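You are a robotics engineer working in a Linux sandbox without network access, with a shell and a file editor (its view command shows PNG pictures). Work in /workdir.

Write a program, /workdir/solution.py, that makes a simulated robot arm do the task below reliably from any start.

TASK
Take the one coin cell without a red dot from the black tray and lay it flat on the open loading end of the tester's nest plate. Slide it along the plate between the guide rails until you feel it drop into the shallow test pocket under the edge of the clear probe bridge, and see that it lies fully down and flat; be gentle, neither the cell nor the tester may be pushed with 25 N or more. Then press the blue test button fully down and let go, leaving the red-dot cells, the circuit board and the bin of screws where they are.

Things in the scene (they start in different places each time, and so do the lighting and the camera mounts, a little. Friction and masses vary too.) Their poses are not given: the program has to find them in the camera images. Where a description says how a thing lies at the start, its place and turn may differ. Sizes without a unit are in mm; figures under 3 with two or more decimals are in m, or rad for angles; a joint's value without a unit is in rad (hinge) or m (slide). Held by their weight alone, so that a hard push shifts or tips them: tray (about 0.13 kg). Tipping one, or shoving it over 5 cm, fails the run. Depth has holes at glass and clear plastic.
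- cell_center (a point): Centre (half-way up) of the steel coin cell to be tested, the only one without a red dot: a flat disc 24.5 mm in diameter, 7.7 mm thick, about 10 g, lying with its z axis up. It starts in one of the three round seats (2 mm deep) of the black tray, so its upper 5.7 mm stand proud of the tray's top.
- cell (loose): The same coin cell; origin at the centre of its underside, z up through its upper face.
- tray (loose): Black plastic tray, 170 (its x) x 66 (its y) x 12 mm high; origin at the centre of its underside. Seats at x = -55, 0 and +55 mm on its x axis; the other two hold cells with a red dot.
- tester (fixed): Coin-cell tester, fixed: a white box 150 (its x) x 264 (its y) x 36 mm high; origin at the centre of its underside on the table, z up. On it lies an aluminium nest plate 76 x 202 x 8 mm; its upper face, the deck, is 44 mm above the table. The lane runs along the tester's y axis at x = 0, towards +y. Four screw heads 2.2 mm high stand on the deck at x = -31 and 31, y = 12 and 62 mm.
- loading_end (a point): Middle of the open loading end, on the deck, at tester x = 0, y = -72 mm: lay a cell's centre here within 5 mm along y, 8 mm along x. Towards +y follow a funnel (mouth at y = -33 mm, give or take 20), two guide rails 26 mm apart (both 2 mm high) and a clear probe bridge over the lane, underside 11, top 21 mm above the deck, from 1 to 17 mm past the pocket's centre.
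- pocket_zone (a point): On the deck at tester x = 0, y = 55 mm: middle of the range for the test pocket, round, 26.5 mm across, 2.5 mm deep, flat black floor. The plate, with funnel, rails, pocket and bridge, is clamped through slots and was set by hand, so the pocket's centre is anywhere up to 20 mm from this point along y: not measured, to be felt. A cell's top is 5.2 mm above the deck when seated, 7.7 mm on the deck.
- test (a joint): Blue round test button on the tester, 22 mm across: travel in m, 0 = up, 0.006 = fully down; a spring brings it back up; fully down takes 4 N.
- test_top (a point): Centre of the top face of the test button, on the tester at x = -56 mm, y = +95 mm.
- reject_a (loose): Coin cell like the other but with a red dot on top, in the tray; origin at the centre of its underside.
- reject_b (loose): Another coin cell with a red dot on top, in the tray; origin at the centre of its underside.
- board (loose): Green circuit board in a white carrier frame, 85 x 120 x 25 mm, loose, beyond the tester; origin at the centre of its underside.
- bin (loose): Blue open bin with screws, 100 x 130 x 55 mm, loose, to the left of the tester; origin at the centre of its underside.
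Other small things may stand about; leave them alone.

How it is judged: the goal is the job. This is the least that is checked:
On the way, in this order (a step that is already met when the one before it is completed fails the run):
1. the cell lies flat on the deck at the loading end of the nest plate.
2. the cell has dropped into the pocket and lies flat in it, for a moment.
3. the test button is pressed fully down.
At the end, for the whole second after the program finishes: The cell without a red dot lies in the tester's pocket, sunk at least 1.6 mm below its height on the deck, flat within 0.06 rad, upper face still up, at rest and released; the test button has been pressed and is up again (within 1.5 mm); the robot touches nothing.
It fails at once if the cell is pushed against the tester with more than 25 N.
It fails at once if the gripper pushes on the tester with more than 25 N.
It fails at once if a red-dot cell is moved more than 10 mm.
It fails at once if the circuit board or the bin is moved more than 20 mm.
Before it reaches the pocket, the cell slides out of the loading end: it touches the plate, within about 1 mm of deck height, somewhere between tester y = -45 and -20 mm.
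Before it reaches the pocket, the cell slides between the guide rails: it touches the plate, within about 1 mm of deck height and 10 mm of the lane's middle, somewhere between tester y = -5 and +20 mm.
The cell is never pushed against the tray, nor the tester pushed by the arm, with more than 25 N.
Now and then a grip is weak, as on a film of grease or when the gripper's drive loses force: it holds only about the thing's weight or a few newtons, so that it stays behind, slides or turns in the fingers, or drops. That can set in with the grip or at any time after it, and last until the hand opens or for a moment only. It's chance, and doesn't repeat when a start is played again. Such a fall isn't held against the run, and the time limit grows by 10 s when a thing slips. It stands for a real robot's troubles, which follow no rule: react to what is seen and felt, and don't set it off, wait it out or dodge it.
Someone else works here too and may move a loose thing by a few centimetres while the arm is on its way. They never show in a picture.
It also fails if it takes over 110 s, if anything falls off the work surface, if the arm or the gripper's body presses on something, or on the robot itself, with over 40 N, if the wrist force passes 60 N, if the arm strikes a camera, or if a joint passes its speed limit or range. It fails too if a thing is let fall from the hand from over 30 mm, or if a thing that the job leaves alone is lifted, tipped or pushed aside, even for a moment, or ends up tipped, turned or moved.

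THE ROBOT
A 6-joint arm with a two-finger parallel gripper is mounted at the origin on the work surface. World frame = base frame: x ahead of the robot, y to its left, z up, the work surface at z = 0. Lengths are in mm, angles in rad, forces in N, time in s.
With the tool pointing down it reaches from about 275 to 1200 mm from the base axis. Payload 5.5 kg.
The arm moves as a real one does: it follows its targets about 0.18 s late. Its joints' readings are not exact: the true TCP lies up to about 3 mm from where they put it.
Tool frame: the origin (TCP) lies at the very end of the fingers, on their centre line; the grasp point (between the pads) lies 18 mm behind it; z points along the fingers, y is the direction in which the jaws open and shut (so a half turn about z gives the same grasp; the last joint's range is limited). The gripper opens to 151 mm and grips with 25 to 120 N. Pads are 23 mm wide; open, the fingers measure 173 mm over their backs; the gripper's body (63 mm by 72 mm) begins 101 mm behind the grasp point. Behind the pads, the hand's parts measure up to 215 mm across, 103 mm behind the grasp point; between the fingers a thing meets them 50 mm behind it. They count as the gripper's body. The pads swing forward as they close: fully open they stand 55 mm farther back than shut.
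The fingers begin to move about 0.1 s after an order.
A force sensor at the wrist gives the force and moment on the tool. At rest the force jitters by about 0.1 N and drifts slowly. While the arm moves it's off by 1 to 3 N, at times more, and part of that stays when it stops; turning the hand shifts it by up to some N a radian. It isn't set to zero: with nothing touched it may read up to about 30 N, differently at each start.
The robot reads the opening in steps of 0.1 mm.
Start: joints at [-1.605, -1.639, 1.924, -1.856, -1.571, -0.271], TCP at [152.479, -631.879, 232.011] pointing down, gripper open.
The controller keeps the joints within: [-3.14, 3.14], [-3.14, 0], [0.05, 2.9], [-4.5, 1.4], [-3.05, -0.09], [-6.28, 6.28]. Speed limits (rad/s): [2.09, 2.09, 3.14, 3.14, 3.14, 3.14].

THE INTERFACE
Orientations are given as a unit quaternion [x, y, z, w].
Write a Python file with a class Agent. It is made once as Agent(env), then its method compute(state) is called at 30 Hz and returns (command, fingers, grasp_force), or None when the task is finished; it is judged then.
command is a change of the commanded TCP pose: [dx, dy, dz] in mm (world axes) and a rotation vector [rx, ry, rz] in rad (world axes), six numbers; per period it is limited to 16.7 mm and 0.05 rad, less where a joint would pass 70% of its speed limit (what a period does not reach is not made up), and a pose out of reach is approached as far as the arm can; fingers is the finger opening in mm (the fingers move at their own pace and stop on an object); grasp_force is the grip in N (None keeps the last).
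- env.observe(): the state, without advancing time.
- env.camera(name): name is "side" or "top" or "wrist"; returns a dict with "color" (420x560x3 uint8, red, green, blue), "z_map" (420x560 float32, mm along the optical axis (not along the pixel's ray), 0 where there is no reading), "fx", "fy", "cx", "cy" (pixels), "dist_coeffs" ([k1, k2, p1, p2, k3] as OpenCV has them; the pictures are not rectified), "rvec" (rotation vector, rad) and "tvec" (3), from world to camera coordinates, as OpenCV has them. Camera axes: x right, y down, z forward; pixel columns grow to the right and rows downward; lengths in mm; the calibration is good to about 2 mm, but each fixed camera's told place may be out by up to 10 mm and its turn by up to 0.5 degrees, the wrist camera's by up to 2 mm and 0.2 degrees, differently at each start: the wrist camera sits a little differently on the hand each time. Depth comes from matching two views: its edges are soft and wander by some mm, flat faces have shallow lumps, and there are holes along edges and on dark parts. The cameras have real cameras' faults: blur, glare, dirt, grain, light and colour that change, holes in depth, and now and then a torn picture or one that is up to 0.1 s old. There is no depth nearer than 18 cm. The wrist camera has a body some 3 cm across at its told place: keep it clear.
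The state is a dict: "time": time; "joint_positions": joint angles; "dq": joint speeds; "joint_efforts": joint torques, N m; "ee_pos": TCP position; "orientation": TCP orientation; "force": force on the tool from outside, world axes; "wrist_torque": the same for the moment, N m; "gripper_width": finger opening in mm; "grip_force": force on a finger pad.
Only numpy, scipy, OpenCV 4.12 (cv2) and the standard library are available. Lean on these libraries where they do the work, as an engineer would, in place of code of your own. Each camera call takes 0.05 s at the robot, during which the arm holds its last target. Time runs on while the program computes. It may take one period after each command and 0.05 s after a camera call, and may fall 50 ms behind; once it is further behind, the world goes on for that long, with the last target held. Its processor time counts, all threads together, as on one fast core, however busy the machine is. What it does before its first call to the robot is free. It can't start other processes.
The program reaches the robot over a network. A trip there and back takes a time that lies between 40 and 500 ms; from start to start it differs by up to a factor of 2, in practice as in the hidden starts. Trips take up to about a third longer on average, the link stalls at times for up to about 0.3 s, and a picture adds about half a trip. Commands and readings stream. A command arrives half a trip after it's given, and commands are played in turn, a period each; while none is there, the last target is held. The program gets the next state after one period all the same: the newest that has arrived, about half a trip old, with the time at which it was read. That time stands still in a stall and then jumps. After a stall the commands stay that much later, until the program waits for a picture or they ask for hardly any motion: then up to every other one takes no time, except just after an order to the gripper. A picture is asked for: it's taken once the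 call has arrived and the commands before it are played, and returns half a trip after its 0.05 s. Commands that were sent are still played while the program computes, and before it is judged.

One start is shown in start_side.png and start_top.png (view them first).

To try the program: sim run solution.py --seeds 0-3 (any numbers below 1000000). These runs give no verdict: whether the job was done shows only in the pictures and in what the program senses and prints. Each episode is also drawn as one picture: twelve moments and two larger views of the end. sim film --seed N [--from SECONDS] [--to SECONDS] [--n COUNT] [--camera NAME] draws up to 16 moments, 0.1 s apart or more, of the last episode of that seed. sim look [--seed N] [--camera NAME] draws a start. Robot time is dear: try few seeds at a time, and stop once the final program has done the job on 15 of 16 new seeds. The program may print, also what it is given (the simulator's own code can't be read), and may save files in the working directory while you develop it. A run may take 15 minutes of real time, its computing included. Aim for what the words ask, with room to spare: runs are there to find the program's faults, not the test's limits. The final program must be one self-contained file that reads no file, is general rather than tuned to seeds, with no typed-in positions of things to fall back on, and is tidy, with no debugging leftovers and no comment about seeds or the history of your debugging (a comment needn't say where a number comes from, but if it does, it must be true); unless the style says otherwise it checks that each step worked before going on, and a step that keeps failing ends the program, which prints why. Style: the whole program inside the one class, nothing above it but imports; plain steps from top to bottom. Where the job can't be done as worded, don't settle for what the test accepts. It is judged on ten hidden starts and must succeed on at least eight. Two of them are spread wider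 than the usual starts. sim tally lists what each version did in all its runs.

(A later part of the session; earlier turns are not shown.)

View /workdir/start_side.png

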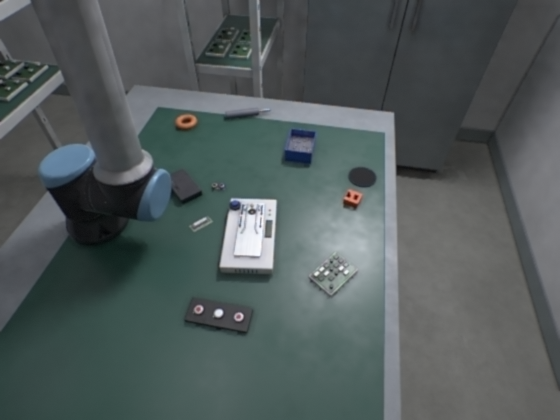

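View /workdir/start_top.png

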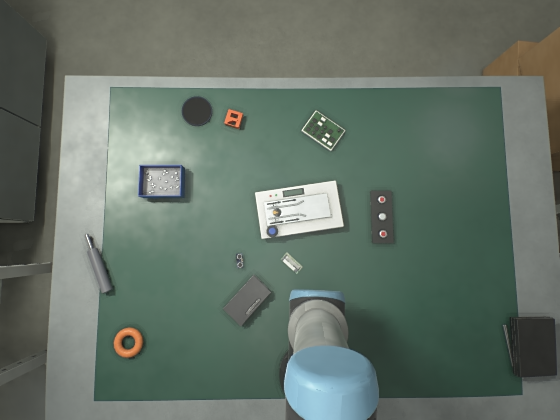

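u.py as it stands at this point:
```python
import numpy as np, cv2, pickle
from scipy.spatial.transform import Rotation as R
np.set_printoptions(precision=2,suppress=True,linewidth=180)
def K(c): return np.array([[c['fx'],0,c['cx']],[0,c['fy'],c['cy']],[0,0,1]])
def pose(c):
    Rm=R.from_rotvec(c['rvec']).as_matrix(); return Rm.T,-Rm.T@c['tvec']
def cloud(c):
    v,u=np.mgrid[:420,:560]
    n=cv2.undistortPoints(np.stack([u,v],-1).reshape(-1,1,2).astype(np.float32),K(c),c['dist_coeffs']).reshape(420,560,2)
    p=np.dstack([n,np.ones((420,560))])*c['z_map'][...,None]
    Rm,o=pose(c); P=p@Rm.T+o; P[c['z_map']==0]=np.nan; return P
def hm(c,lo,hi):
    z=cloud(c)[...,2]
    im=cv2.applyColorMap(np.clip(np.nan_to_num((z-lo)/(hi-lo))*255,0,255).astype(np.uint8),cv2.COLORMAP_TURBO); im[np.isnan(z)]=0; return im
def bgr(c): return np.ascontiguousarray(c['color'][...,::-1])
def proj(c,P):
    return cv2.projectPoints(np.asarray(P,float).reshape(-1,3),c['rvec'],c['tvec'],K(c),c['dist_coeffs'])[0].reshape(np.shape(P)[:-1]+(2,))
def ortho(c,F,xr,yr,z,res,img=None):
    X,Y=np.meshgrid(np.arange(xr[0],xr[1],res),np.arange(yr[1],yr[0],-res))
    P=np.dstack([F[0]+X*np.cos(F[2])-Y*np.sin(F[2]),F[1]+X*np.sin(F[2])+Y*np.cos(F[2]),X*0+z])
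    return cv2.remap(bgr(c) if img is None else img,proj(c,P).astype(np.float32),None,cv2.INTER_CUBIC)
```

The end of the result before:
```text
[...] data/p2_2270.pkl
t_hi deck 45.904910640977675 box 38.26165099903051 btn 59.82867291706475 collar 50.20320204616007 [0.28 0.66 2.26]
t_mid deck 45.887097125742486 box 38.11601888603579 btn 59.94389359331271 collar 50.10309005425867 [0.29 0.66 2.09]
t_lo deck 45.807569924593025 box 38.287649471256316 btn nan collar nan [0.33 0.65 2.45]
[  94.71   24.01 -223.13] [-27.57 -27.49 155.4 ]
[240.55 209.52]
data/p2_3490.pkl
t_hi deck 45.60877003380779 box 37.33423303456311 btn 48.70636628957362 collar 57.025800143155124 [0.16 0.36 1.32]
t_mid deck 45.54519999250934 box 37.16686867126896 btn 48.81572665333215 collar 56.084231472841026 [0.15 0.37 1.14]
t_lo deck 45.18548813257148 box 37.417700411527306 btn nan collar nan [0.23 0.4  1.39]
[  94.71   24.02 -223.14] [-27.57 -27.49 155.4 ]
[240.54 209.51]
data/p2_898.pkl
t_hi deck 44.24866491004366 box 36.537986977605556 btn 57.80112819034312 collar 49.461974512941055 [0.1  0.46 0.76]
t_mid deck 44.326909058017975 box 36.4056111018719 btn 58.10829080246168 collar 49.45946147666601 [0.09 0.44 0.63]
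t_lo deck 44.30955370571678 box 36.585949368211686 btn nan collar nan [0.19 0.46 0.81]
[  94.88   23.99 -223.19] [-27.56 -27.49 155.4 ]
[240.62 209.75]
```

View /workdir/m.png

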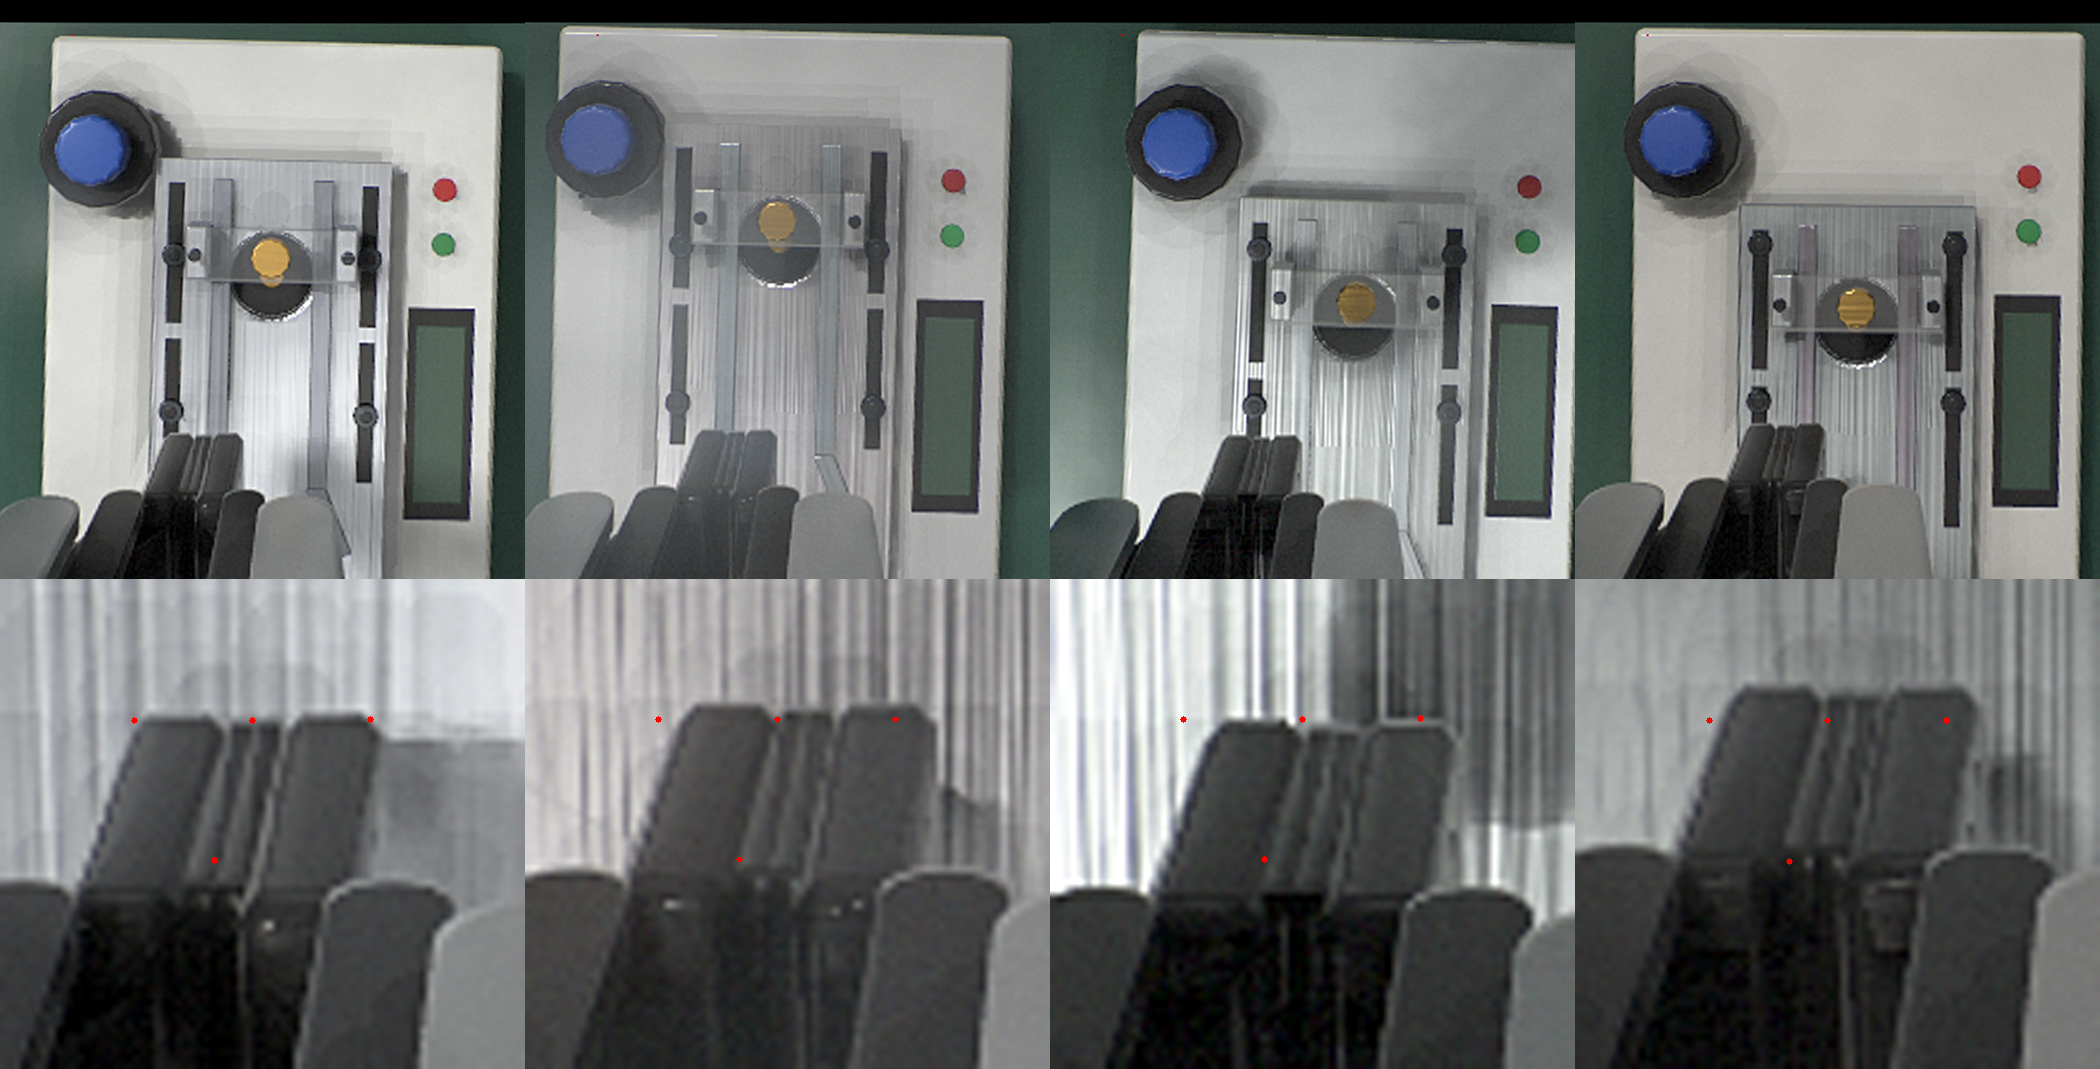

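```bash
cd /workdir; cat > solution.py <<'E'
import cv2
import numpy as np
from scipy import ndimage, optimize
from scipy.spatial.transform import Rotation


class Agent:
    """Loads the coin cell without a red dot into the tester and presses the test button.

    Every step is a generator that yields one command per period. Lengths are in mm.
    A frame is an array [x, y, z, yaw]. The hand always points down; its yaw is the
    direction of the tool's x axis, the side on which the wrist camera sits.
    """

    RATE = 30

    CELL_RADIUS = 12.25
    CELL_HEIGHT = 7.7
    TRAY_SIZE = (170, 66)
    TRAY_TOP = 12.0

    # The tester, in its own frame.
    BOX_SIZE = (150, 264)
    BOX_TOP = 36.0
    DECK = 44.0
    LOADING_Y = -72.0
    POCKET_ZONE_Y = 55.0
    SEATED_TOP = DECK + 5.2
    BUTTON = np.array([-56.0, 95.0, 58.0])
    BUTTON_TRAVEL = 6.0
    CLEAR_HEIGHT = 95.0

    # The hand.
    FINGER_HALF_WIDTH = 12.3
    FINGER_THICKNESS = 10.3
    FINGER_LINK = 80.0
    OPEN = 40.0
    GRIP_FORCE = 30.0
    GRIP_DEPTH = 4.2
    UP = np.array([0.0, 0.0, 1.0])

    def __init__(self, env):
        self.env = env
        self.state = env.observe()
        self.target = np.array(self.state["ee_pos"], float)
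        self.yaw = self.measured_yaw()
        self.fingers = 0.0
        self.rays = {}
        self.camera_error = np.zeros(3)
        self.tester = None
        self.tray = None
        self.pocket_y = None
        self.steps = self.job()

    def compute(self, state):
        self.state = state
        return next(self.steps, None)

    # ------------------------------------------------------------------ the job

    def job(self):
        try:
            yield from self.survey_table()
            yield from self.locate_tester()
            yield from self.calibrate_on_deck()
            yield from self.load_cell()
            yield from self.seat_cell()
            yield from self.press_button()
            print("Done: the cell lies in the pocket and the test button was pressed.")
        except RuntimeError as reason:
            print(f"Stopped: {reason}.")
            yield from self.rise_to(self.CLEAR_HEIGHT)

    def survey_table(self):
        """Finds the tester and the tray roughly, with a fixed camera."""
        for name in ("top", "top", "side", "top", "side"):
            view = yield from self.look(name)
            self.level_on_table(view)
            tester, tester_match = self.find_box(view, self.BOX_SIZE, self.BOX_TOP, 27, 66)
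            tray, tray_match = self.find_box(view, self.TRAY_SIZE, self.TRAY_TOP, 6, 23)
            turned = tester + [0, 0, 0, np.pi]
            lead = self.button_evidence(view, tester) - self.button_evidence(view, turned)
            if min(tester_match, tray_match) > 0.68 and abs(lead) > 0.3:
                self.tester = tester if lead > 0 else turned
                self.tray = tray
                return
        raise RuntimeError("the fixed cameras do not show the tester and the tray")

    def locate_tester(self):
        """Measures the tester's pose and its plate's setting with the wrist camera."""
        for spot in ([-15, 0, 100], [10, 0, 125], [-40, 10, 115], [-15, -10, 150]):
            yield from self.move(self.on_tester(spot), self.lane_yaw(), speed=450, around_base=True)
            view = yield from self.look()
            fit = self.fit_tester(view)
            if fit is not None:
                self.tester, self.pocket_y = fit
                return
        raise RuntimeError("the wrist camera cannot make out the tester's nest plate")

    def calibrate_on_deck(self):
        """Ties the wrist camera to the fingertips by seeing them and touching the deck."""
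        for x in (0, 12, -12):
            yield from self.move(self.on_tester([x, self.LOADING_Y - 2, self.DECK + 18]))
            view = yield from self.look()
            hand = np.append(self.target, self.yaw)
            seen_deck = self.seen_height(view, self.on_tester([0, -35, self.DECK]), 0, 24)
            if np.isnan(seen_deck):
                continue
            yield from self.move([*self.target[:2], seen_deck + 4])
            contact = yield from self.feel(-self.UP, 8)
            if contact is None:
                raise RuntimeError("the deck is not at the height at which it is seen")
            yield from self.rise_to(hand[2])
            height_error = contact[2] - seen_deck
            tips = self.fit_fingertips(view, hand - [0, 0, height_error, 0])
            if tips is not None:
                self.camera_error = np.append(-tips, height_error)
                self.tester[:2] += self.turn(self.camera_error, self.yaw)[:2]
                self.tester[2] = contact[2] - self.DECK
                return
        raise RuntimeError("the wrist camera cannot make out the fingertips over the deck")

    def load_cell(self):
        """Brings the cell to the loading end, fetching it again if it slips."""
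        last_known = self.tray[:3] + self.TRAY_TOP * self.UP
        for _ in range(6):
            cell, view = yield from self.search_cell(last_known)
            if self.at_loading_end(cell):
                return
            last_known = cell
            grasp = yield from self.pick_up(cell, view)
            if grasp is not None:
                last_known = yield from self.lay_down(grasp)
        raise RuntimeError("the cell could not be brought to the loading end")

    def search_cell(self, last_known):
        """Looks for the cell where it was last known to be, then all around."""
        loading_end = self.on_tester([0, self.LOADING_Y, self.DECK])
        between = (loading_end + self.tray[:3]) / 2
        for place, offset in ((last_known, [0, -45, 85]), (last_known, [-30, -90, 130]),
                              (between, [0, -120, 190]), (self.tray[:3], [0, -120, 190]),
                              (loading_end, [20, -100, 150])):
            spot = self.to_world([*place[:2], *self.tester[2:]], offset)
            yield from self.travel(spot, self.lane_yaw())
            view = yield from self.look()
            cell = self.find_cell(view, place, 170)
            if cell is not None:
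                return cell, view
        raise RuntimeError("no single cell without a red dot is to be seen")

    def pick_up(self, cell, view):
        """Grips the cell; returns where it sits along the pads, or None if that failed."""
        yaw, along_pads = self.choose_grasp(view, cell)
        reach = self.turn([along_pads, 0, 0], yaw)
        self.fingers = self.OPEN
        for _ in range(3):
            yield from self.travel(cell - reach + 12 * self.UP, yaw)
            view = yield from self.look()
            expected, cell = cell, self.find_cell(view, cell, 70)
            if cell is None:
                return None
            if np.linalg.norm((cell - expected)[:2]) < 4:
                break
        else:
            return None
        depth = self.GRIP_DEPTH + self.pad_setback(2 * self.CELL_RADIUS)
        yield from self.move(cell - reach + 4 * self.UP)
        yield from self.move(cell - reach - depth * self.UP, speed=20)
        yield from self.settle()
        yield from self.set_fingers(0)
        if self.holding() and self.state["grip_force"] > self.GRIP_FORCE / 2:
            return along_pads
        yield from self.set_fingers(self.OPEN)
        return None

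    def lay_down(self, along_pads):
        """Carries the cell to the deck and lets go; returns where it left the hand."""
        spot = self.on_tester([0, self.LOADING_Y - along_pads, self.DECK])
        # Feeling starts high enough for a cell that has slid to the very end of the pads.
        gap = self.CELL_HEIGHT + 0.8 - self.pad_setback(2 * self.CELL_RADIUS)
        yield from self.travel(spot + gap * self.UP, self.lane_yaw(), speed=200, until=self.empty)
        if self.holding():
            yield from self.feel(-self.UP, gap, until=self.empty)
        left_at = np.array(self.state["ee_pos"])
        if self.empty():
            yield from self.rise_to(spot[2] + 12)
        yield from self.set_fingers(self.OPEN)
        return left_at

    def seat_cell(self):
        """Pushes the cell along the lane until the pocket catches it, then feels its top."""
        behind = self.CELL_RADIUS + self.FINGER_HALF_WIDTH
        push_height = self.DECK + 3.4
        over_cell = self.DECK + self.CELL_HEIGHT + 0.8
        along_lane = self.turn([0, 1, 0], self.tester[3])
        self.fingers = 0
        yield from self.travel(self.on_tester([0, self.LOADING_Y - behind - 8, push_height]))
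        yield from self.slide(self.on_tester([0, self.pocket_y - behind - 6, push_height]))
        for _ in range(3):
            caught = yield from self.feel(along_lane, 11, speed=1.5, lead=0.8)
            if caught is None:
                raise RuntimeError("the cell was not felt to catch in the pocket")
            backed_off = caught - 2 * along_lane
            yield from self.move(backed_off)
            yield from self.rise_to(self.tester[2] + over_cell + 1)
            yield from self.move(self.on_tester([0, self.pocket_y - self.FINGER_HALF_WIDTH - 3, over_cell]))
            top = yield from self.feel(-self.UP, 4.5)
            if top is None:
                raise RuntimeError("no cell is to be felt in the pocket")
            yield from self.rise_to(self.tester[2] + over_cell + 1)
            if abs(top[2] - self.tester[2] - self.SEATED_TOP) < 0.7:
                return
            yield from self.move([*backed_off[:2], self.target[2]])
            yield from self.move(backed_off)
        raise RuntimeError("the cell does not lie fully down in the pocket")

    def press_button(self):
        """Presses the button to its hard stop, lets go and sees it up again."""
        top = self.on_tester(self.BUTTON)
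        for _ in range(3):
            yield from self.travel(top + 3 * self.UP)
            free = yield from self.resting_force()
            yield from self.move(top - (self.BUTTON_TRAVEL - 1.5) * self.UP, speed=12)
            stop = yield from self.feel(-self.UP, 3.5, force=7, free=free, dwell=0.3)
            yield from self.move(top + 3 * self.UP, speed=30)
            yield from self.travel(self.on_tester([-30, 40, self.CLEAR_HEIGHT]))
            if stop is None or top[2] - stop[2] < self.BUTTON_TRAVEL - 1.2:
                continue
            for _ in range(2):
                view = yield from self.look()
                if self.seen_height(view, top, 0, 8) > top[2] - 2:
                    return
        raise RuntimeError("the test button does not go fully down and come up again")

    # ------------------------------------------------------------------- checks

    def holding(self):
        return abs(self.state["gripper_width"] - 2 * self.CELL_RADIUS) < 2.5

    def empty(self):
        return not self.holding()

    def at_loading_end(self, cell):
        x, y, z = self.to_frame(self.tester, cell)
        return abs(x) < 4 and abs(y - self.LOADING_Y) < 4 and abs(z - self.DECK - self.CELL_HEIGHT) < 1.5

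    # ------------------------------------------------------------------- motion

    def command(self, target=None, yaw=None):
        """One period's command, which takes the commanded pose to the given one."""
        target = self.target if target is None else np.array(target, float)
        yaw = self.yaw if yaw is None else yaw
        change = np.r_[target - self.target, 0, 0, yaw - self.yaw]
        self.target, self.yaw = target, yaw
        return change, self.fingers, self.GRIP_FORCE

    def move(self, goal, yaw=None, speed=300, until=None, around_base=False):
        """Moves smoothly in a straight line, or in an arc around the base."""
        start = np.append(self.target, self.yaw)
        end = np.append(goal, self.yaw if yaw is None else yaw)
        length, angle = np.linalg.norm((end - start)[:3]), abs(end[3] - start[3])
        duration = max(np.pi / 2 * length / speed, np.sqrt(length / 200), 1.15 * angle, np.sqrt(angle))
        if around_base:
            for pose in (start, end):
                pose[:2] = np.hypot(*pose[:2]), np.arctan2(pose[1], pose[0])
        for phase in np.linspace(0, np.pi, int(duration * self.RATE) + 2)[1:]:
            if until and until():
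                return
            pose = start + (end - start) * (1 - np.cos(phase)) / 2
            if around_base:
                pose[:2] = pose[0] * np.cos(pose[1]), pose[0] * np.sin(pose[1])
            yield self.command(pose[:3], pose[3])

    def rise_to(self, height, until=None):
        yield from self.move([*self.target[:2], max(height, self.target[2])], until=until)

    def travel(self, goal, yaw=None, speed=300, until=None):
        """Goes up, across and down; low if the way stays short of the bridge and button."""
        low_way = self.to_frame(self.tester, [self.target, goal])[:, 1].max() < -20
        height = self.tester[2] + (self.DECK + 15 if low_way else self.CLEAR_HEIGHT)
        yield from self.rise_to(height, until)
        yield from self.move([*goal[:2], max(height, goal[2])], yaw, speed, until)
        yield from self.move(goal, speed=100, until=until)

    def settle(self):
        """Waits until the arm is at its target, making up motion that the controller cut."""
        goal, yaw = self.target, self.yaw
        for _ in range(3):
            for _ in range(2 * self.RATE):
                lag = (yaw - self.measured_yaw() + np.pi) % (2 * np.pi) - np.pi
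                if np.linalg.norm(goal - self.state["ee_pos"]) < 0.2 and abs(lag) < 0.005:
                    return
                yield self.command()
            self.target, self.yaw = np.array(self.state["ee_pos"]), yaw - lag
            yield from self.move(goal, yaw, speed=100)
        raise RuntimeError("the arm does not reach its target")

    def set_fingers(self, width):
        """Orders an opening and waits until the fingers reach it or have stopped on something."""
        self.fingers = width
        gripping = 0
        for _ in range(2 * self.RATE):
            yield self.command()
            closing = self.state["gripper_width"] > width
            gripping += closing and self.state["grip_force"] > self.GRIP_FORCE / 2
            if abs(self.state["gripper_width"] - width) < 1 or gripping > 5:
                return

    def resting_force(self):
        yield from self.settle()
        readings = []
        for _ in range(5):
            yield self.command()
            readings.append(self.state["force"])
        return np.mean(readings, axis=0)

    def slide(self, goal):
        """Pushes the cell along the free part of the lane and gives way if it sticks."""
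        for _ in range(3):
            free = yield from self.resting_force()
            direction = (goal - self.target) / np.linalg.norm(goal - self.target)
            yield from self.move(goal, speed=30, until=lambda: (free - self.state["force"]) @ direction > 6)
            if np.allclose(self.target, goal):
                return
            yield from self.move(self.state["ee_pos"] - 2 * direction)
        raise RuntimeError("the cell sticks in the lane")

    def feel(self, direction, distance, force=2.5, speed=0.75, lead=0.4, free=None, dwell=0, until=None):
        """Creeps on to a contact, eases off and returns where it was; None if there is none.

        The target never leads the last reported position by more than `lead`, which
        bounds the contact force however late the readings arrive.
        """
        if free is None:
            free = yield from self.resting_force()
        start = self.target
        for _ in range(int((2 + 4 * distance / speed) * self.RATE)):
            position = np.array(self.state["ee_pos"])
            ahead = (self.target - position) @ direction
            if (free - self.state["force"]) @ direction > force:
                for _ in range(int(dwell * self.RATE)):
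                    yield self.command()
                yield self.command(self.target - ahead * direction)
                return position
            if (position - start) @ direction > distance or (until and until()):
                return None
            yield self.command(self.target + np.clip(lead - ahead, 0, speed / self.RATE) * direction)
        return None

    # --------------------------------------------------------------- perception

    def look(self, name="wrist"):
        """Takes a picture at rest and adds the world point of every pixel (NaN in holes)."""
        yield from self.settle()
        view = dict(self.env.camera(name))
        depth = view["z_map"]
        view["K"] = np.array([[view["fx"], 0, view["cx"]], [0, view["fy"], view["cy"]], [0, 0, 1]])
        view["R"] = Rotation.from_rotvec(view["rvec"]).as_matrix()
        if name == "wrist":
            view["tvec"] = view["tvec"] - view["R"] @ self.turn(self.camera_error, self.yaw)
        if name not in self.rays:
            pixels = np.indices(depth.shape, np.float32)[::-1].reshape(2, -1).T.copy()
            rays = cv2.undistortPoints(pixels[:, None], view["K"], view["dist_coeffs"])
            self.rays[name] = np.dstack([rays.reshape(*depth.shape, 2), np.ones_like(depth)])
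        in_camera = self.rays[name] * np.where(depth > 0, depth, np.nan)[..., None]
        view["points"] = (in_camera - view["tvec"]) @ view["R"]
        return view

    def project(self, view, points):
        return cv2.projectPoints(points.reshape(-1, 3), view["rvec"], view["tvec"],
                                 view["K"], view["dist_coeffs"])[0][:, 0]

    def plan_view(self, view, centre, reach, pitch=1.0):
        """Colour and height, resampled on a level square about `centre`; columns run along x."""
        count = 2 * int(reach / pitch) + 1
        corner = centre - np.array([1, 1, 0]) * (count // 2) * pitch
        to_camera = np.c_[view["R"][:, :2] * pitch, view["R"] @ corner + view["tvec"]]
        maps = cv2.initUndistortRectifyMap(view["K"], view["dist_coeffs"], np.linalg.inv(to_camera),
                                           np.eye(3), (count, count), cv2.CV_32FC1)
        colour = cv2.remap(view["color"], *maps, cv2.INTER_LINEAR).astype(np.float32)
        height = cv2.remap(view["points"][..., 2].astype(np.float32), *maps, cv2.INTER_NEAREST,
                           borderValue=np.nan)
        return colour, height

    def seen_height(self, view, centre, inner, outer):
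        """Median height within a ring about `centre`; NaN if there is too little depth."""
        height = self.plan_view(view, centre, outer)[1]
        radius = self.radii(outer)
        values = height[(radius >= inner) & (radius <= outer) & np.isfinite(height)]
        return float(np.median(values)) if len(values) > 25 else np.nan

    def level_on_table(self, view):
        """Makes a fixed camera's heights relative to the work surface that it sees."""
        points = view["points"][::5, ::5].reshape(-1, 3)
        points = points[np.abs(points[:, 2]) < 40]
        basis = np.c_[points[:, :2], np.ones(len(points))]
        plane = np.array([0, 0, np.median(points[:, 2])])
        for band in (15, 8, 5, 4):
            near = np.abs(points[:, 2] - basis @ plane) < band
            plane = np.linalg.lstsq(basis[near], points[near, 2], rcond=None)[0]
        view["points"][..., 2] -= view["points"][..., :2] @ plane[:2] + plane[2]

    def find_box(self, view, size, top, lowest, highest):
        """Frame and match (at most 1) of the rectangle that best stands out in a band of heights."""
        centre, reach, pitch = np.array([600.0, 0.0, top]), 650, 5
        height = self.plan_view(view, centre, reach, pitch)[1]
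        in_band, known = (height > lowest) & (height < highest), np.isfinite(height)
        filled = np.where(known, in_band, self.share(in_band, known, self.radii(4) <= 4)).astype(np.float32)
        half = int(np.hypot(*size) / 2 / pitch) + 4
        y, x = np.mgrid[-half:half + 1, -half:half + 1] * pitch
        best_frame, best_match = None, -np.inf
        for yaw in np.radians(np.arange(-90, 90, 4)):
            outside = np.maximum(np.abs(x * np.cos(yaw) + y * np.sin(yaw)) - size[0] / 2,
                                 np.abs(y * np.cos(yaw) - x * np.sin(yaw)) - size[1] / 2)
            body, border = outside < 0, (outside > 0) & (outside < 15)
            matches = cv2.filter2D(filled, -1, body / body.sum() - border / border.sum())
            _, match, _, place = cv2.minMaxLoc(matches)
            if match > best_match:
                best_frame = np.r_[centre[:2] - reach + pitch * np.array(place), 0, yaw]
                best_match = match
        return best_frame, best_match

    def button_evidence(self, view, tester):
        """How blue and how high the place is at which this tester frame has its button."""
        colour, height = self.plan_view(view, self.to_world(tester, self.BUTTON), 12, 2)
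        return np.mean(height > self.DECK) + np.mean(self.excess(colour, 2) > 0.08)

    def fit_tester(self, view):
        """The tester's frame and the pocket's y, from the button and the dark edges; or None."""
        frame = self.tester.copy()
        frame[2] = self.seen_height(view, self.on_tester([0, 30, self.DECK]), 0, 35) - self.DECK
        if np.isnan(frame[2]):
            return None
        button = self.to_world(frame, self.BUTTON)
        blue = self.excess(self.plan_view(view, button, 50)[0], 2)
        disc = (self.radii(16) <= 11).astype(np.float32)
        place = cv2.minMaxLoc(cv2.matchTemplate(blue, disc, cv2.TM_CCOEFF))[3]
        button[:2] += np.array(place) - (50 - 16)

        # The display is part of the box; the clamping slots move with the plate and its pocket.
        display = self.rectangle_edges([56, 10, self.BOX_TOP], 22, 70)
        slots = np.hstack([self.rectangle_edges([x, y, self.DECK], 5, 45) for x in (-31, 31) for y in (12, 62)])
        brightness = self.log_brightness(view)

        def frame_for(guess):
            yaw = frame[3] + np.radians(guess[0])
            return np.append(button - self.turn(self.BUTTON + [*guess[2:], 0], yaw), yaw)

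        def contrasts(guess):
            edges = np.hstack([display, slots + [0, guess[1], 0]])
            return self.edge_contrasts(view, brightness, self.to_world(frame_for(guess), edges))

        guesses = [(degrees, shift, 0, 0) for degrees in range(-6, 7) for shift in np.arange(-24, 25, 1.5)]
        best = self.best_fit(contrasts, guesses)
        if np.mean(contrasts(best) > 0.15) < 0.6 or abs(best[1]) > 23 or np.hypot(*best[2:]) > 3:
            return None
        return frame_for(best), self.POCKET_ZONE_Y + best[1]

    def fit_fingertips(self, view, hand):
        """How far the shut fingertips appear from their true place in the hand's frame; or None."""
        x, y = self.FINGER_HALF_WIDTH, self.FINGER_THICKNESS
        outline = np.hstack([self.edge([x, -8, 0], [x, -3, 0], [1, 0, 0]),
                             self.edge([x, 3, 0], [x, 8, 0], [1, 0, 0]),
                             self.edge([x, y, 4], [x, y, 26], [0, 1, 0]),
                             self.edge([x, -y, 4], [x, -y, 26], [0, -1, 0])])
        brightness = self.log_brightness(view)

        def contrasts(offset):
            return self.edge_contrasts(view, brightness, self.to_world(hand, outline + [*offset, 0]))

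        best = self.best_fit(contrasts, [(dx, dy) for dx in range(-4, 5) for dy in range(-4, 5)])
        return best if np.mean(contrasts(best) > 0.15) > 0.6 and np.abs(best).max() < 4.5 else None

    def find_cell(self, view, near, reach):
        """Centre of the top face of the one cell without a red dot in this area, or None."""
        radius = self.radii(18)
        face, surround = radius < 11, (radius > 15) & (radius <= 18)
        disc = np.clip(self.CELL_RADIUS + 0.5 - radius, 0, 1).astype(np.float32)
        found = []
        for support in (0, self.TRAY_TOP - 1, self.BOX_TOP, self.DECK):
            level = self.tester[2] + support + self.CELL_HEIGHT
            colour, height = self.plan_view(view, np.append(near[:2], level), reach)
            known, on_level, lower = np.isfinite(height), np.abs(height - level) < 3.5, height < level - 3.5
            if support < self.BOX_TOP:
                match = np.pad(cv2.matchTemplate(colour[..., 0], disc, cv2.TM_CCOEFF_NORMED), 18)
                match -= self.share(known & ~on_level, known, face)
            else:
                match = self.share(on_level, known, face) + self.share(lower, on_level | lower, surround) - 1
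            red = self.excess(colour, 0)
            peaks, count = ndimage.label(match > 0.65)
            for label in range(1, count + 1):
                score = match[peaks == label].max()
                row, column = ndimage.center_of_mass((peaks == label) * np.maximum(match - score + 0.08, 0))
                dotted = cv2.getRectSubPix(red, (7, 7), (column, row)).mean() > 0.06
                found.append((score, dotted, np.array([near[0] - reach + column, near[1] - reach + row, level])))
        plain = [(score, top) for score, dotted, top in found if not dotted]
        if not plain:
            return None
        top = max(plain, key=lambda candidate: candidate[0])[1]
        if any(np.linalg.norm(other - top) > 2 * self.CELL_RADIUS for _, other in plain):
            return None
        return self.refine_cell_height(view, top)

    def refine_cell_height(self, view, top):
        """Moves a cell's top along its line of sight to the height that depth gives it."""
        proud_of_seat = self.CELL_HEIGHT - 2
        height = np.fmax(self.seen_height(view, top, 0, 9), self.seen_height(view, top, 17, 24) + proud_of_seat)
        if not abs(height - top[2]) < 4:
            return top
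        camera = -view["tvec"] @ view["R"]
        return camera + (top - camera) * (height - camera[2]) / (top[2] - camera[2])

    def choose_grasp(self, view, cell):
        """The hand's yaw and the cell's place along the pads that leave the fingers most room."""
        points = view["points"].reshape(-1, 3) - cell
        distance = np.hypot(points[:, 0], points[:, 1])
        obstacles = points[(distance > self.CELL_RADIUS + 3) & (distance < 50)
                           & (points[:, 2] > 1 - self.GRIP_DEPTH) & (points[:, 2] + cell[2] < 75)]

        def cost(grasp):
            turn, along_pads = grasp
            x, y, _ = self.turn(obstacles, -self.lane_yaw() - turn).T
            in_the_way = ((np.abs(x + along_pads) < self.FINGER_HALF_WIDTH + 3)
                          & (np.abs(y) < self.OPEN / 2 + self.FINGER_THICKNESS + 5))
            return in_the_way.sum() + 15 * abs(turn) + 3 * abs(along_pads)

        turn, along_pads = min(((turn, along) for turn in np.radians(np.arange(-90, 91, 15))
                                for along in (0, -6, 6)), key=cost)
        return self.lane_yaw() + turn, along_pads

    # -------------------------------------------------------------- image tools

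    @staticmethod
    def radii(reach):
        return np.hypot(*np.mgrid[-reach:reach + 1, -reach:reach + 1])

    @staticmethod
    def share(part, whole, window):
        """Around each pixel, the share of `whole` that is `part`; near 0 where there is little of it."""
        part, whole = (cv2.filter2D(mask.astype(np.float32), -1, window / window.sum()) for mask in (part, whole))
        return part / np.maximum(whole, 0.12)

    @staticmethod
    def excess(colour, channel):
        """How far a colour channel exceeds green, relative to their sum."""
        return (colour[..., channel] - colour[..., 1]) / (colour[..., channel] + colour[..., 1] + 30)

    @staticmethod
    def log_brightness(view):
        return np.log(cv2.GaussianBlur(view["color"].mean(axis=2), (0, 0), 1.0) + 30)

    @staticmethod
    def edge(start, end, to_light):
        """Sample points on the dark and on the light side of a straight edge."""
        line, offset = np.linspace(start, end, 8), 0.9 * np.array(to_light)
        return np.stack([line - offset, line + offset])

    def rectangle_edges(self, centre, width, length):
        edges = []
        for normal in np.array([[1, 0, 0], [-1, 0, 0], [0, 1, 0], [0, -1, 0]]):
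            middle = centre + normal * [width / 2, length / 2, 0]
            along = normal[[1, 0, 2]] * [width / 2 - 1, length / 2 - 1, 0]
            edges.append(self.edge(middle - along, middle + along, normal))
        return np.hstack(edges)

    def edge_contrasts(self, view, brightness, edges):
        pixels = self.project(view, edges)
        dark, light = ndimage.map_coordinates(brightness, pixels.T[::-1], order=1, mode="nearest").reshape(2, -1)
        return light - dark

    @staticmethod
    def best_fit(contrasts, guesses):
        """Refines the guess whose edges have most contrast."""
        def cost(guess):
            return -contrasts(guess).mean()

        start = np.array(min(guesses, key=cost), float)
        options = {"initial_simplex": np.vstack([start, start + 0.5 * np.eye(len(start))]), "xatol": 0.02}
        return optimize.minimize(cost, start, method="Nelder-Mead", options=options).x

    # ----------------------------------------------------------------- geometry

    @staticmethod
    def turn(vectors, yaw):
        return np.asarray(vectors, float) @ cv2.Rodrigues(np.array([0.0, 0.0, yaw]))[0].T

    def to_world(self, frame, points):
        return self.turn(points, frame[3]) + frame[:3]

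    def to_frame(self, frame, points):
        return self.turn(np.asarray(points) - frame[:3], -frame[3])

    def on_tester(self, point):
        return self.to_world(self.tester, point)

    def lane_yaw(self):
        """The hand's yaw that puts the camera ahead of the fingers along the lane."""
        return (self.tester[3] + 1.25 * np.pi) % (2 * np.pi) - 0.75 * np.pi

    def measured_yaw(self):
        x_axis = Rotation.from_quat(self.state["orientation"]).apply([1, 0, 0])
        return np.arctan2(x_axis[1], x_axis[0])

    def pad_setback(self, width):
        """How far the fingertips stand behind the TCP at an opening."""
        return self.FINGER_LINK - np.sqrt(self.FINGER_LINK ** 2 - (width / 2) ** 2)
E
cat > hooks.py <<'E'

import pickle, time
np.set_printoptions(precision=2,suppress=True,linewidth=180)
Base=Agent
class Agent(Base):
    def __init__(s,env):
        s.L=[];s.V=[];s.E=[];super().__init__(env); s.id='%s_%d'%(TAG,abs(s.state['force'][0])*1000); print('id',s.id)
    def P(s,*a): print('%6.2f'%s.state['time'],*a); s.E.append((s.state['time'],a))
    def compute(s,st):
        r=super().compute(st)
        s.L.append((st['time'],*st['ee_pos'],*st['force'],*s.target,st['gripper_width'],st['grip_force']))
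        if r is None: pickle.dump(dict(L=np.array(s.L),V=s.V,E=s.E,tester=s.tester,pocket=s.pocket_y),open('data/%s.pkl'%s.id,'wb'))
        return r
    def look(s,name='wrist'):
        v=yield from super().look(name)
        s.V.append({**{k:x for k,x in v.items() if k!='points'},'name':name,'target':s.target,'yaw':s.yaw,'t':s.state['time'],'tester':None if s.tester is None else s.tester.copy()}); return v
    def find_box(s,*a):
        r=super().find_box(*a); s.P('box',r[0],round(r[1],2),round(s.button_evidence(a[0],r[0]),2)); return r
    def best_fit(s,c,g):
        r=Base.best_fit(c,g); s.P('fit',r,'good %.2f mean %.2f'%(np.mean(c(r)>.15),c(r).mean())); return r
    def calibrate_on_deck(s):
        yield from super().calibrate_on_deck(); s.P('cal',s.camera_error,s.tester,round(s.pocket_y,2))
    def find_cell(s,v,near,reach):
        t=time.process_time(); s.V[-1]['args']=(near,reach); r=super().find_cell(v,near,reach); s.P('cell',None if r is None else s.to_frame(s.tester,r),'cpu %.2f'%(time.process_time()-t)); return r
    def pick_up(s,*a):
        r=yield from super().pick_up(*a); s.P('pick',r,round(s.yaw-s.lane_yaw(),2),round(s.state['gripper_width'],1),round(s.state['grip_force'],1)); return r
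    def lay_down(s,*a):
        r=yield from super().lay_down(*a); s.P('left',s.to_frame(s.tester,r)); return r
    def feel(s,d,*a,**k):
        t=s.state['time']; r=yield from super().feel(d,*a,**k)
        q=None if r is None else s.to_frame(s.tester,r)
        s.P('feel',q,'' if r is None else 'y-pocket %.2f'%(q[1]-s.pocket_y),'took %.1f'%(s.state['time']-t)); return r
E
cat > go.sh <<'E'
#!/bin/bash
# usage: go.sh tag seeds [extra hooks]
(cat solution.py; echo "TAG='$1'"; cat hooks.py $3) > dev.py; sim run dev.py --seeds $2
E
chmod +x go.sh
cat > off.py <<'E'
from u import *
import glob,time
from solution import Agent
class Env:
    def observe(s): return dict(ee_pos=np.zeros(3),orientation=np.array([1.,0,0,0]))
    def camera(s,n): return s.c
def mk():
    return Agent(Env())
def view(a,c,n):
    a.env.c=c
    try: next(a.look(n))
    except StopIteration as e: return e.value
E
python3 - <<'E'
from off import *
bf=Agent.best_fit
def f(c,g):
    r=bf(c,g);print('   fit',r,np.mean(c(r)>.15),c(r).mean());return r
Agent.best_fit=staticmethod(f)
for fn in sorted(glob.glob('data/p[12]_*')):
    d=pickle.load(open(fn,'rb'));a=mk();t=time.process_time()
    v=view(a,d['top'],'top');a.level_on_table(v)
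    T=a.find_box(v,a.BOX_SIZE,36,27,66);print(fn,T,a.find_box(v,a.TRAY_SIZE,12,6,23),a.button_evidence(v,T[0]),a.button_evidence(v,T[0]+[0,0,0,np.pi]),time.process_time()-t)
    a.tester=T[0]
    for n in('t_hi','t_mid'):
        t=time.process_time();r=a.fit_tester(view(a,d[n],'wrist'));print('  ',r,time.process_time()-t)
    c=d['t_lo'];a.state=c['st'];h=np.r_[c['st']['ee_pos'],a.measured_yaw()];a.state=a.env.observe()
    a.fit_fingertips(view(a,c,'wrist'),h)
    for n in ('tray_hi','tray_lo','t_mid'):
      if n in d: t=time.process_time();print('  ',n,a.find_cell(view(a,d[n],'wrist'),np.array(d['Y' if 'tray' in n else 'T'][1:3]),170),time.process_time()-t)
E
```

```text
data/p1_2421.pkl (array([580.  ,  90.  ,   0.  ,  -0.24]), 0.9286690950393677) (array([ 585.  , -250.  ,    0.  ,   -0.03]), 0.7899233102798462) 0.8520710059171598 0.0 0.32244880600000003
   fit [-1.62 -1.86  0.75 -0.05] 0.06875 0.031545904025375784
   None 0.09231497099999997
   fit [-0.21 20.67  0.16 -0.95] 0.78125 0.36278702773274873
   (array([577.69,  79.85,   2.41,  -0.25]), np.float64(75.67286083692541)) 0.07061116299999992
   fit [-1.5  -2.19] 1.0 0.3837092379710853
   tray_hi [ 527.06 -247.41   19.73] 0.07923680299999991
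   tray_lo [ 520.2  -245.07    7.7 ] 0.07627632800000006
   t_mid None 0.07110254399999993
data/p2_1602.pkl (array([515.  , 100.  ,   0.  ,  -0.17]), 0.9349957704544067) (array([ 450.  , -275.  ,    0.  ,   -0.52]), 0.8072323799133301) 1.7159763313609466 0.0 0.30847289999999994
   fit [-0.4   0.51  1.36 -0.72] 1.0 0.5836860192086056
   (array([519.08,  98.69,   0.6 ,  -0.18]), np.float64(55.50725183620838)) 0.08164549199999982
   fit [-0.28  0.55  1.36 -0.36] 0.925 0.5993051887085551
   (array([519.22,  98.41,   0.55,  -0.18]), np.float64(55.55054534542054)) 0.06192275700000005
   fit [-0.67 -0.72] 1.0 0.45028750994814337
   tray_hi [ 504.25 -306.35   18.28] 0.07379984499999992
   t_mid None 0.07146254400000007
data/p2_2270.pkl (array([690. ,  45. ,   0. ,   0.1]), 0.9043432474136353) (array([ 510. , -275. ,    0. ,   -0.8]), 0.7579810619354248) 1.2011834319526629 0.0 0.3053437189999997
   fit [ 1.7   8.6   0.68 -0.59] 0.9625 0.3881391832865463
   (array([687.85,  46.48,   2.23,   0.13]), np.float64(63.595462551796544)) 0.08424952400000008
   fit [ 1.59  8.54  0.72 -0.47] 0.95625 0.4010795277717003
   (array([687.67,  46.23,   2.07,   0.13]), np.float64(63.535776591908714)) 0.06187344600000033
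   fit [ 0.42 -2.85] 1.0 0.40456928003650094
   tray_hi [ 506.28 -280.79   19.82] 0.07665406200000024
   t_mid None 0.07386237899999992
data/p2_3490.pkl (array([445.  , 240.  ,   0.  ,  -0.24]), 0.9260873794555664) (array([ 545.  , -345.  ,    0.  ,    0.31]), 0.8625680208206177) 0.757396449704142 0.0 0.3047555049999997
   fit [  0.23 -13.95   0.67  -0.35] 0.925 0.4598336862716244
   (array([459.85, 242.63,   0.95,  -0.24]), np.float64(41.04619892384948)) 0.07832967200000018
   fit [  0.15 -14.08   0.63  -0.5 ] 0.89375 0.491462794864255
   (array([459.78, 242.72,   0.87,  -0.24]), np.float64(40.92372793415939)) 0.06154249600000039
   fit [-1.47 -2.68] 0.84375 0.4775645762735901
   tray_hi [ 511.56 -362.83   18.01] 0.07259552899999999
   t_mid [458.74 125.24  44.56] 0.07468207799999993
data/p2_898.pkl (array([520. ,  85. ,   0. ,  -0.1]), 0.9155439138412476) (array([ 455.  , -265.  ,    0.  ,   -0.24]), 0.8201297521591187) 1.331360946745562 0.0 0.31104795800000007
   fit [ -0.47 -17.79   1.46   0.  ] 0.9125 0.49944637780720297
   (array([528.73,  86.79,   0.48,  -0.11]), np.float64(37.20736115100726)) 0.08011852000000008
   fit [ -0.42 -17.8    1.56   0.19] 0.9 0.5271657444115133
   (array([528.7 ,  86.66,   0.51,  -0.11]), np.float64(37.196848116368045)) 0.06317672799999974
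   fit [ 1.91 -2.38] 1.0 0.41525953549522043
   tray_hi [ 519.22 -275.59   18.53] 0.07716105699999964
   t_mid [545.43  -8.8   41.49] 0.07464148399999981
```

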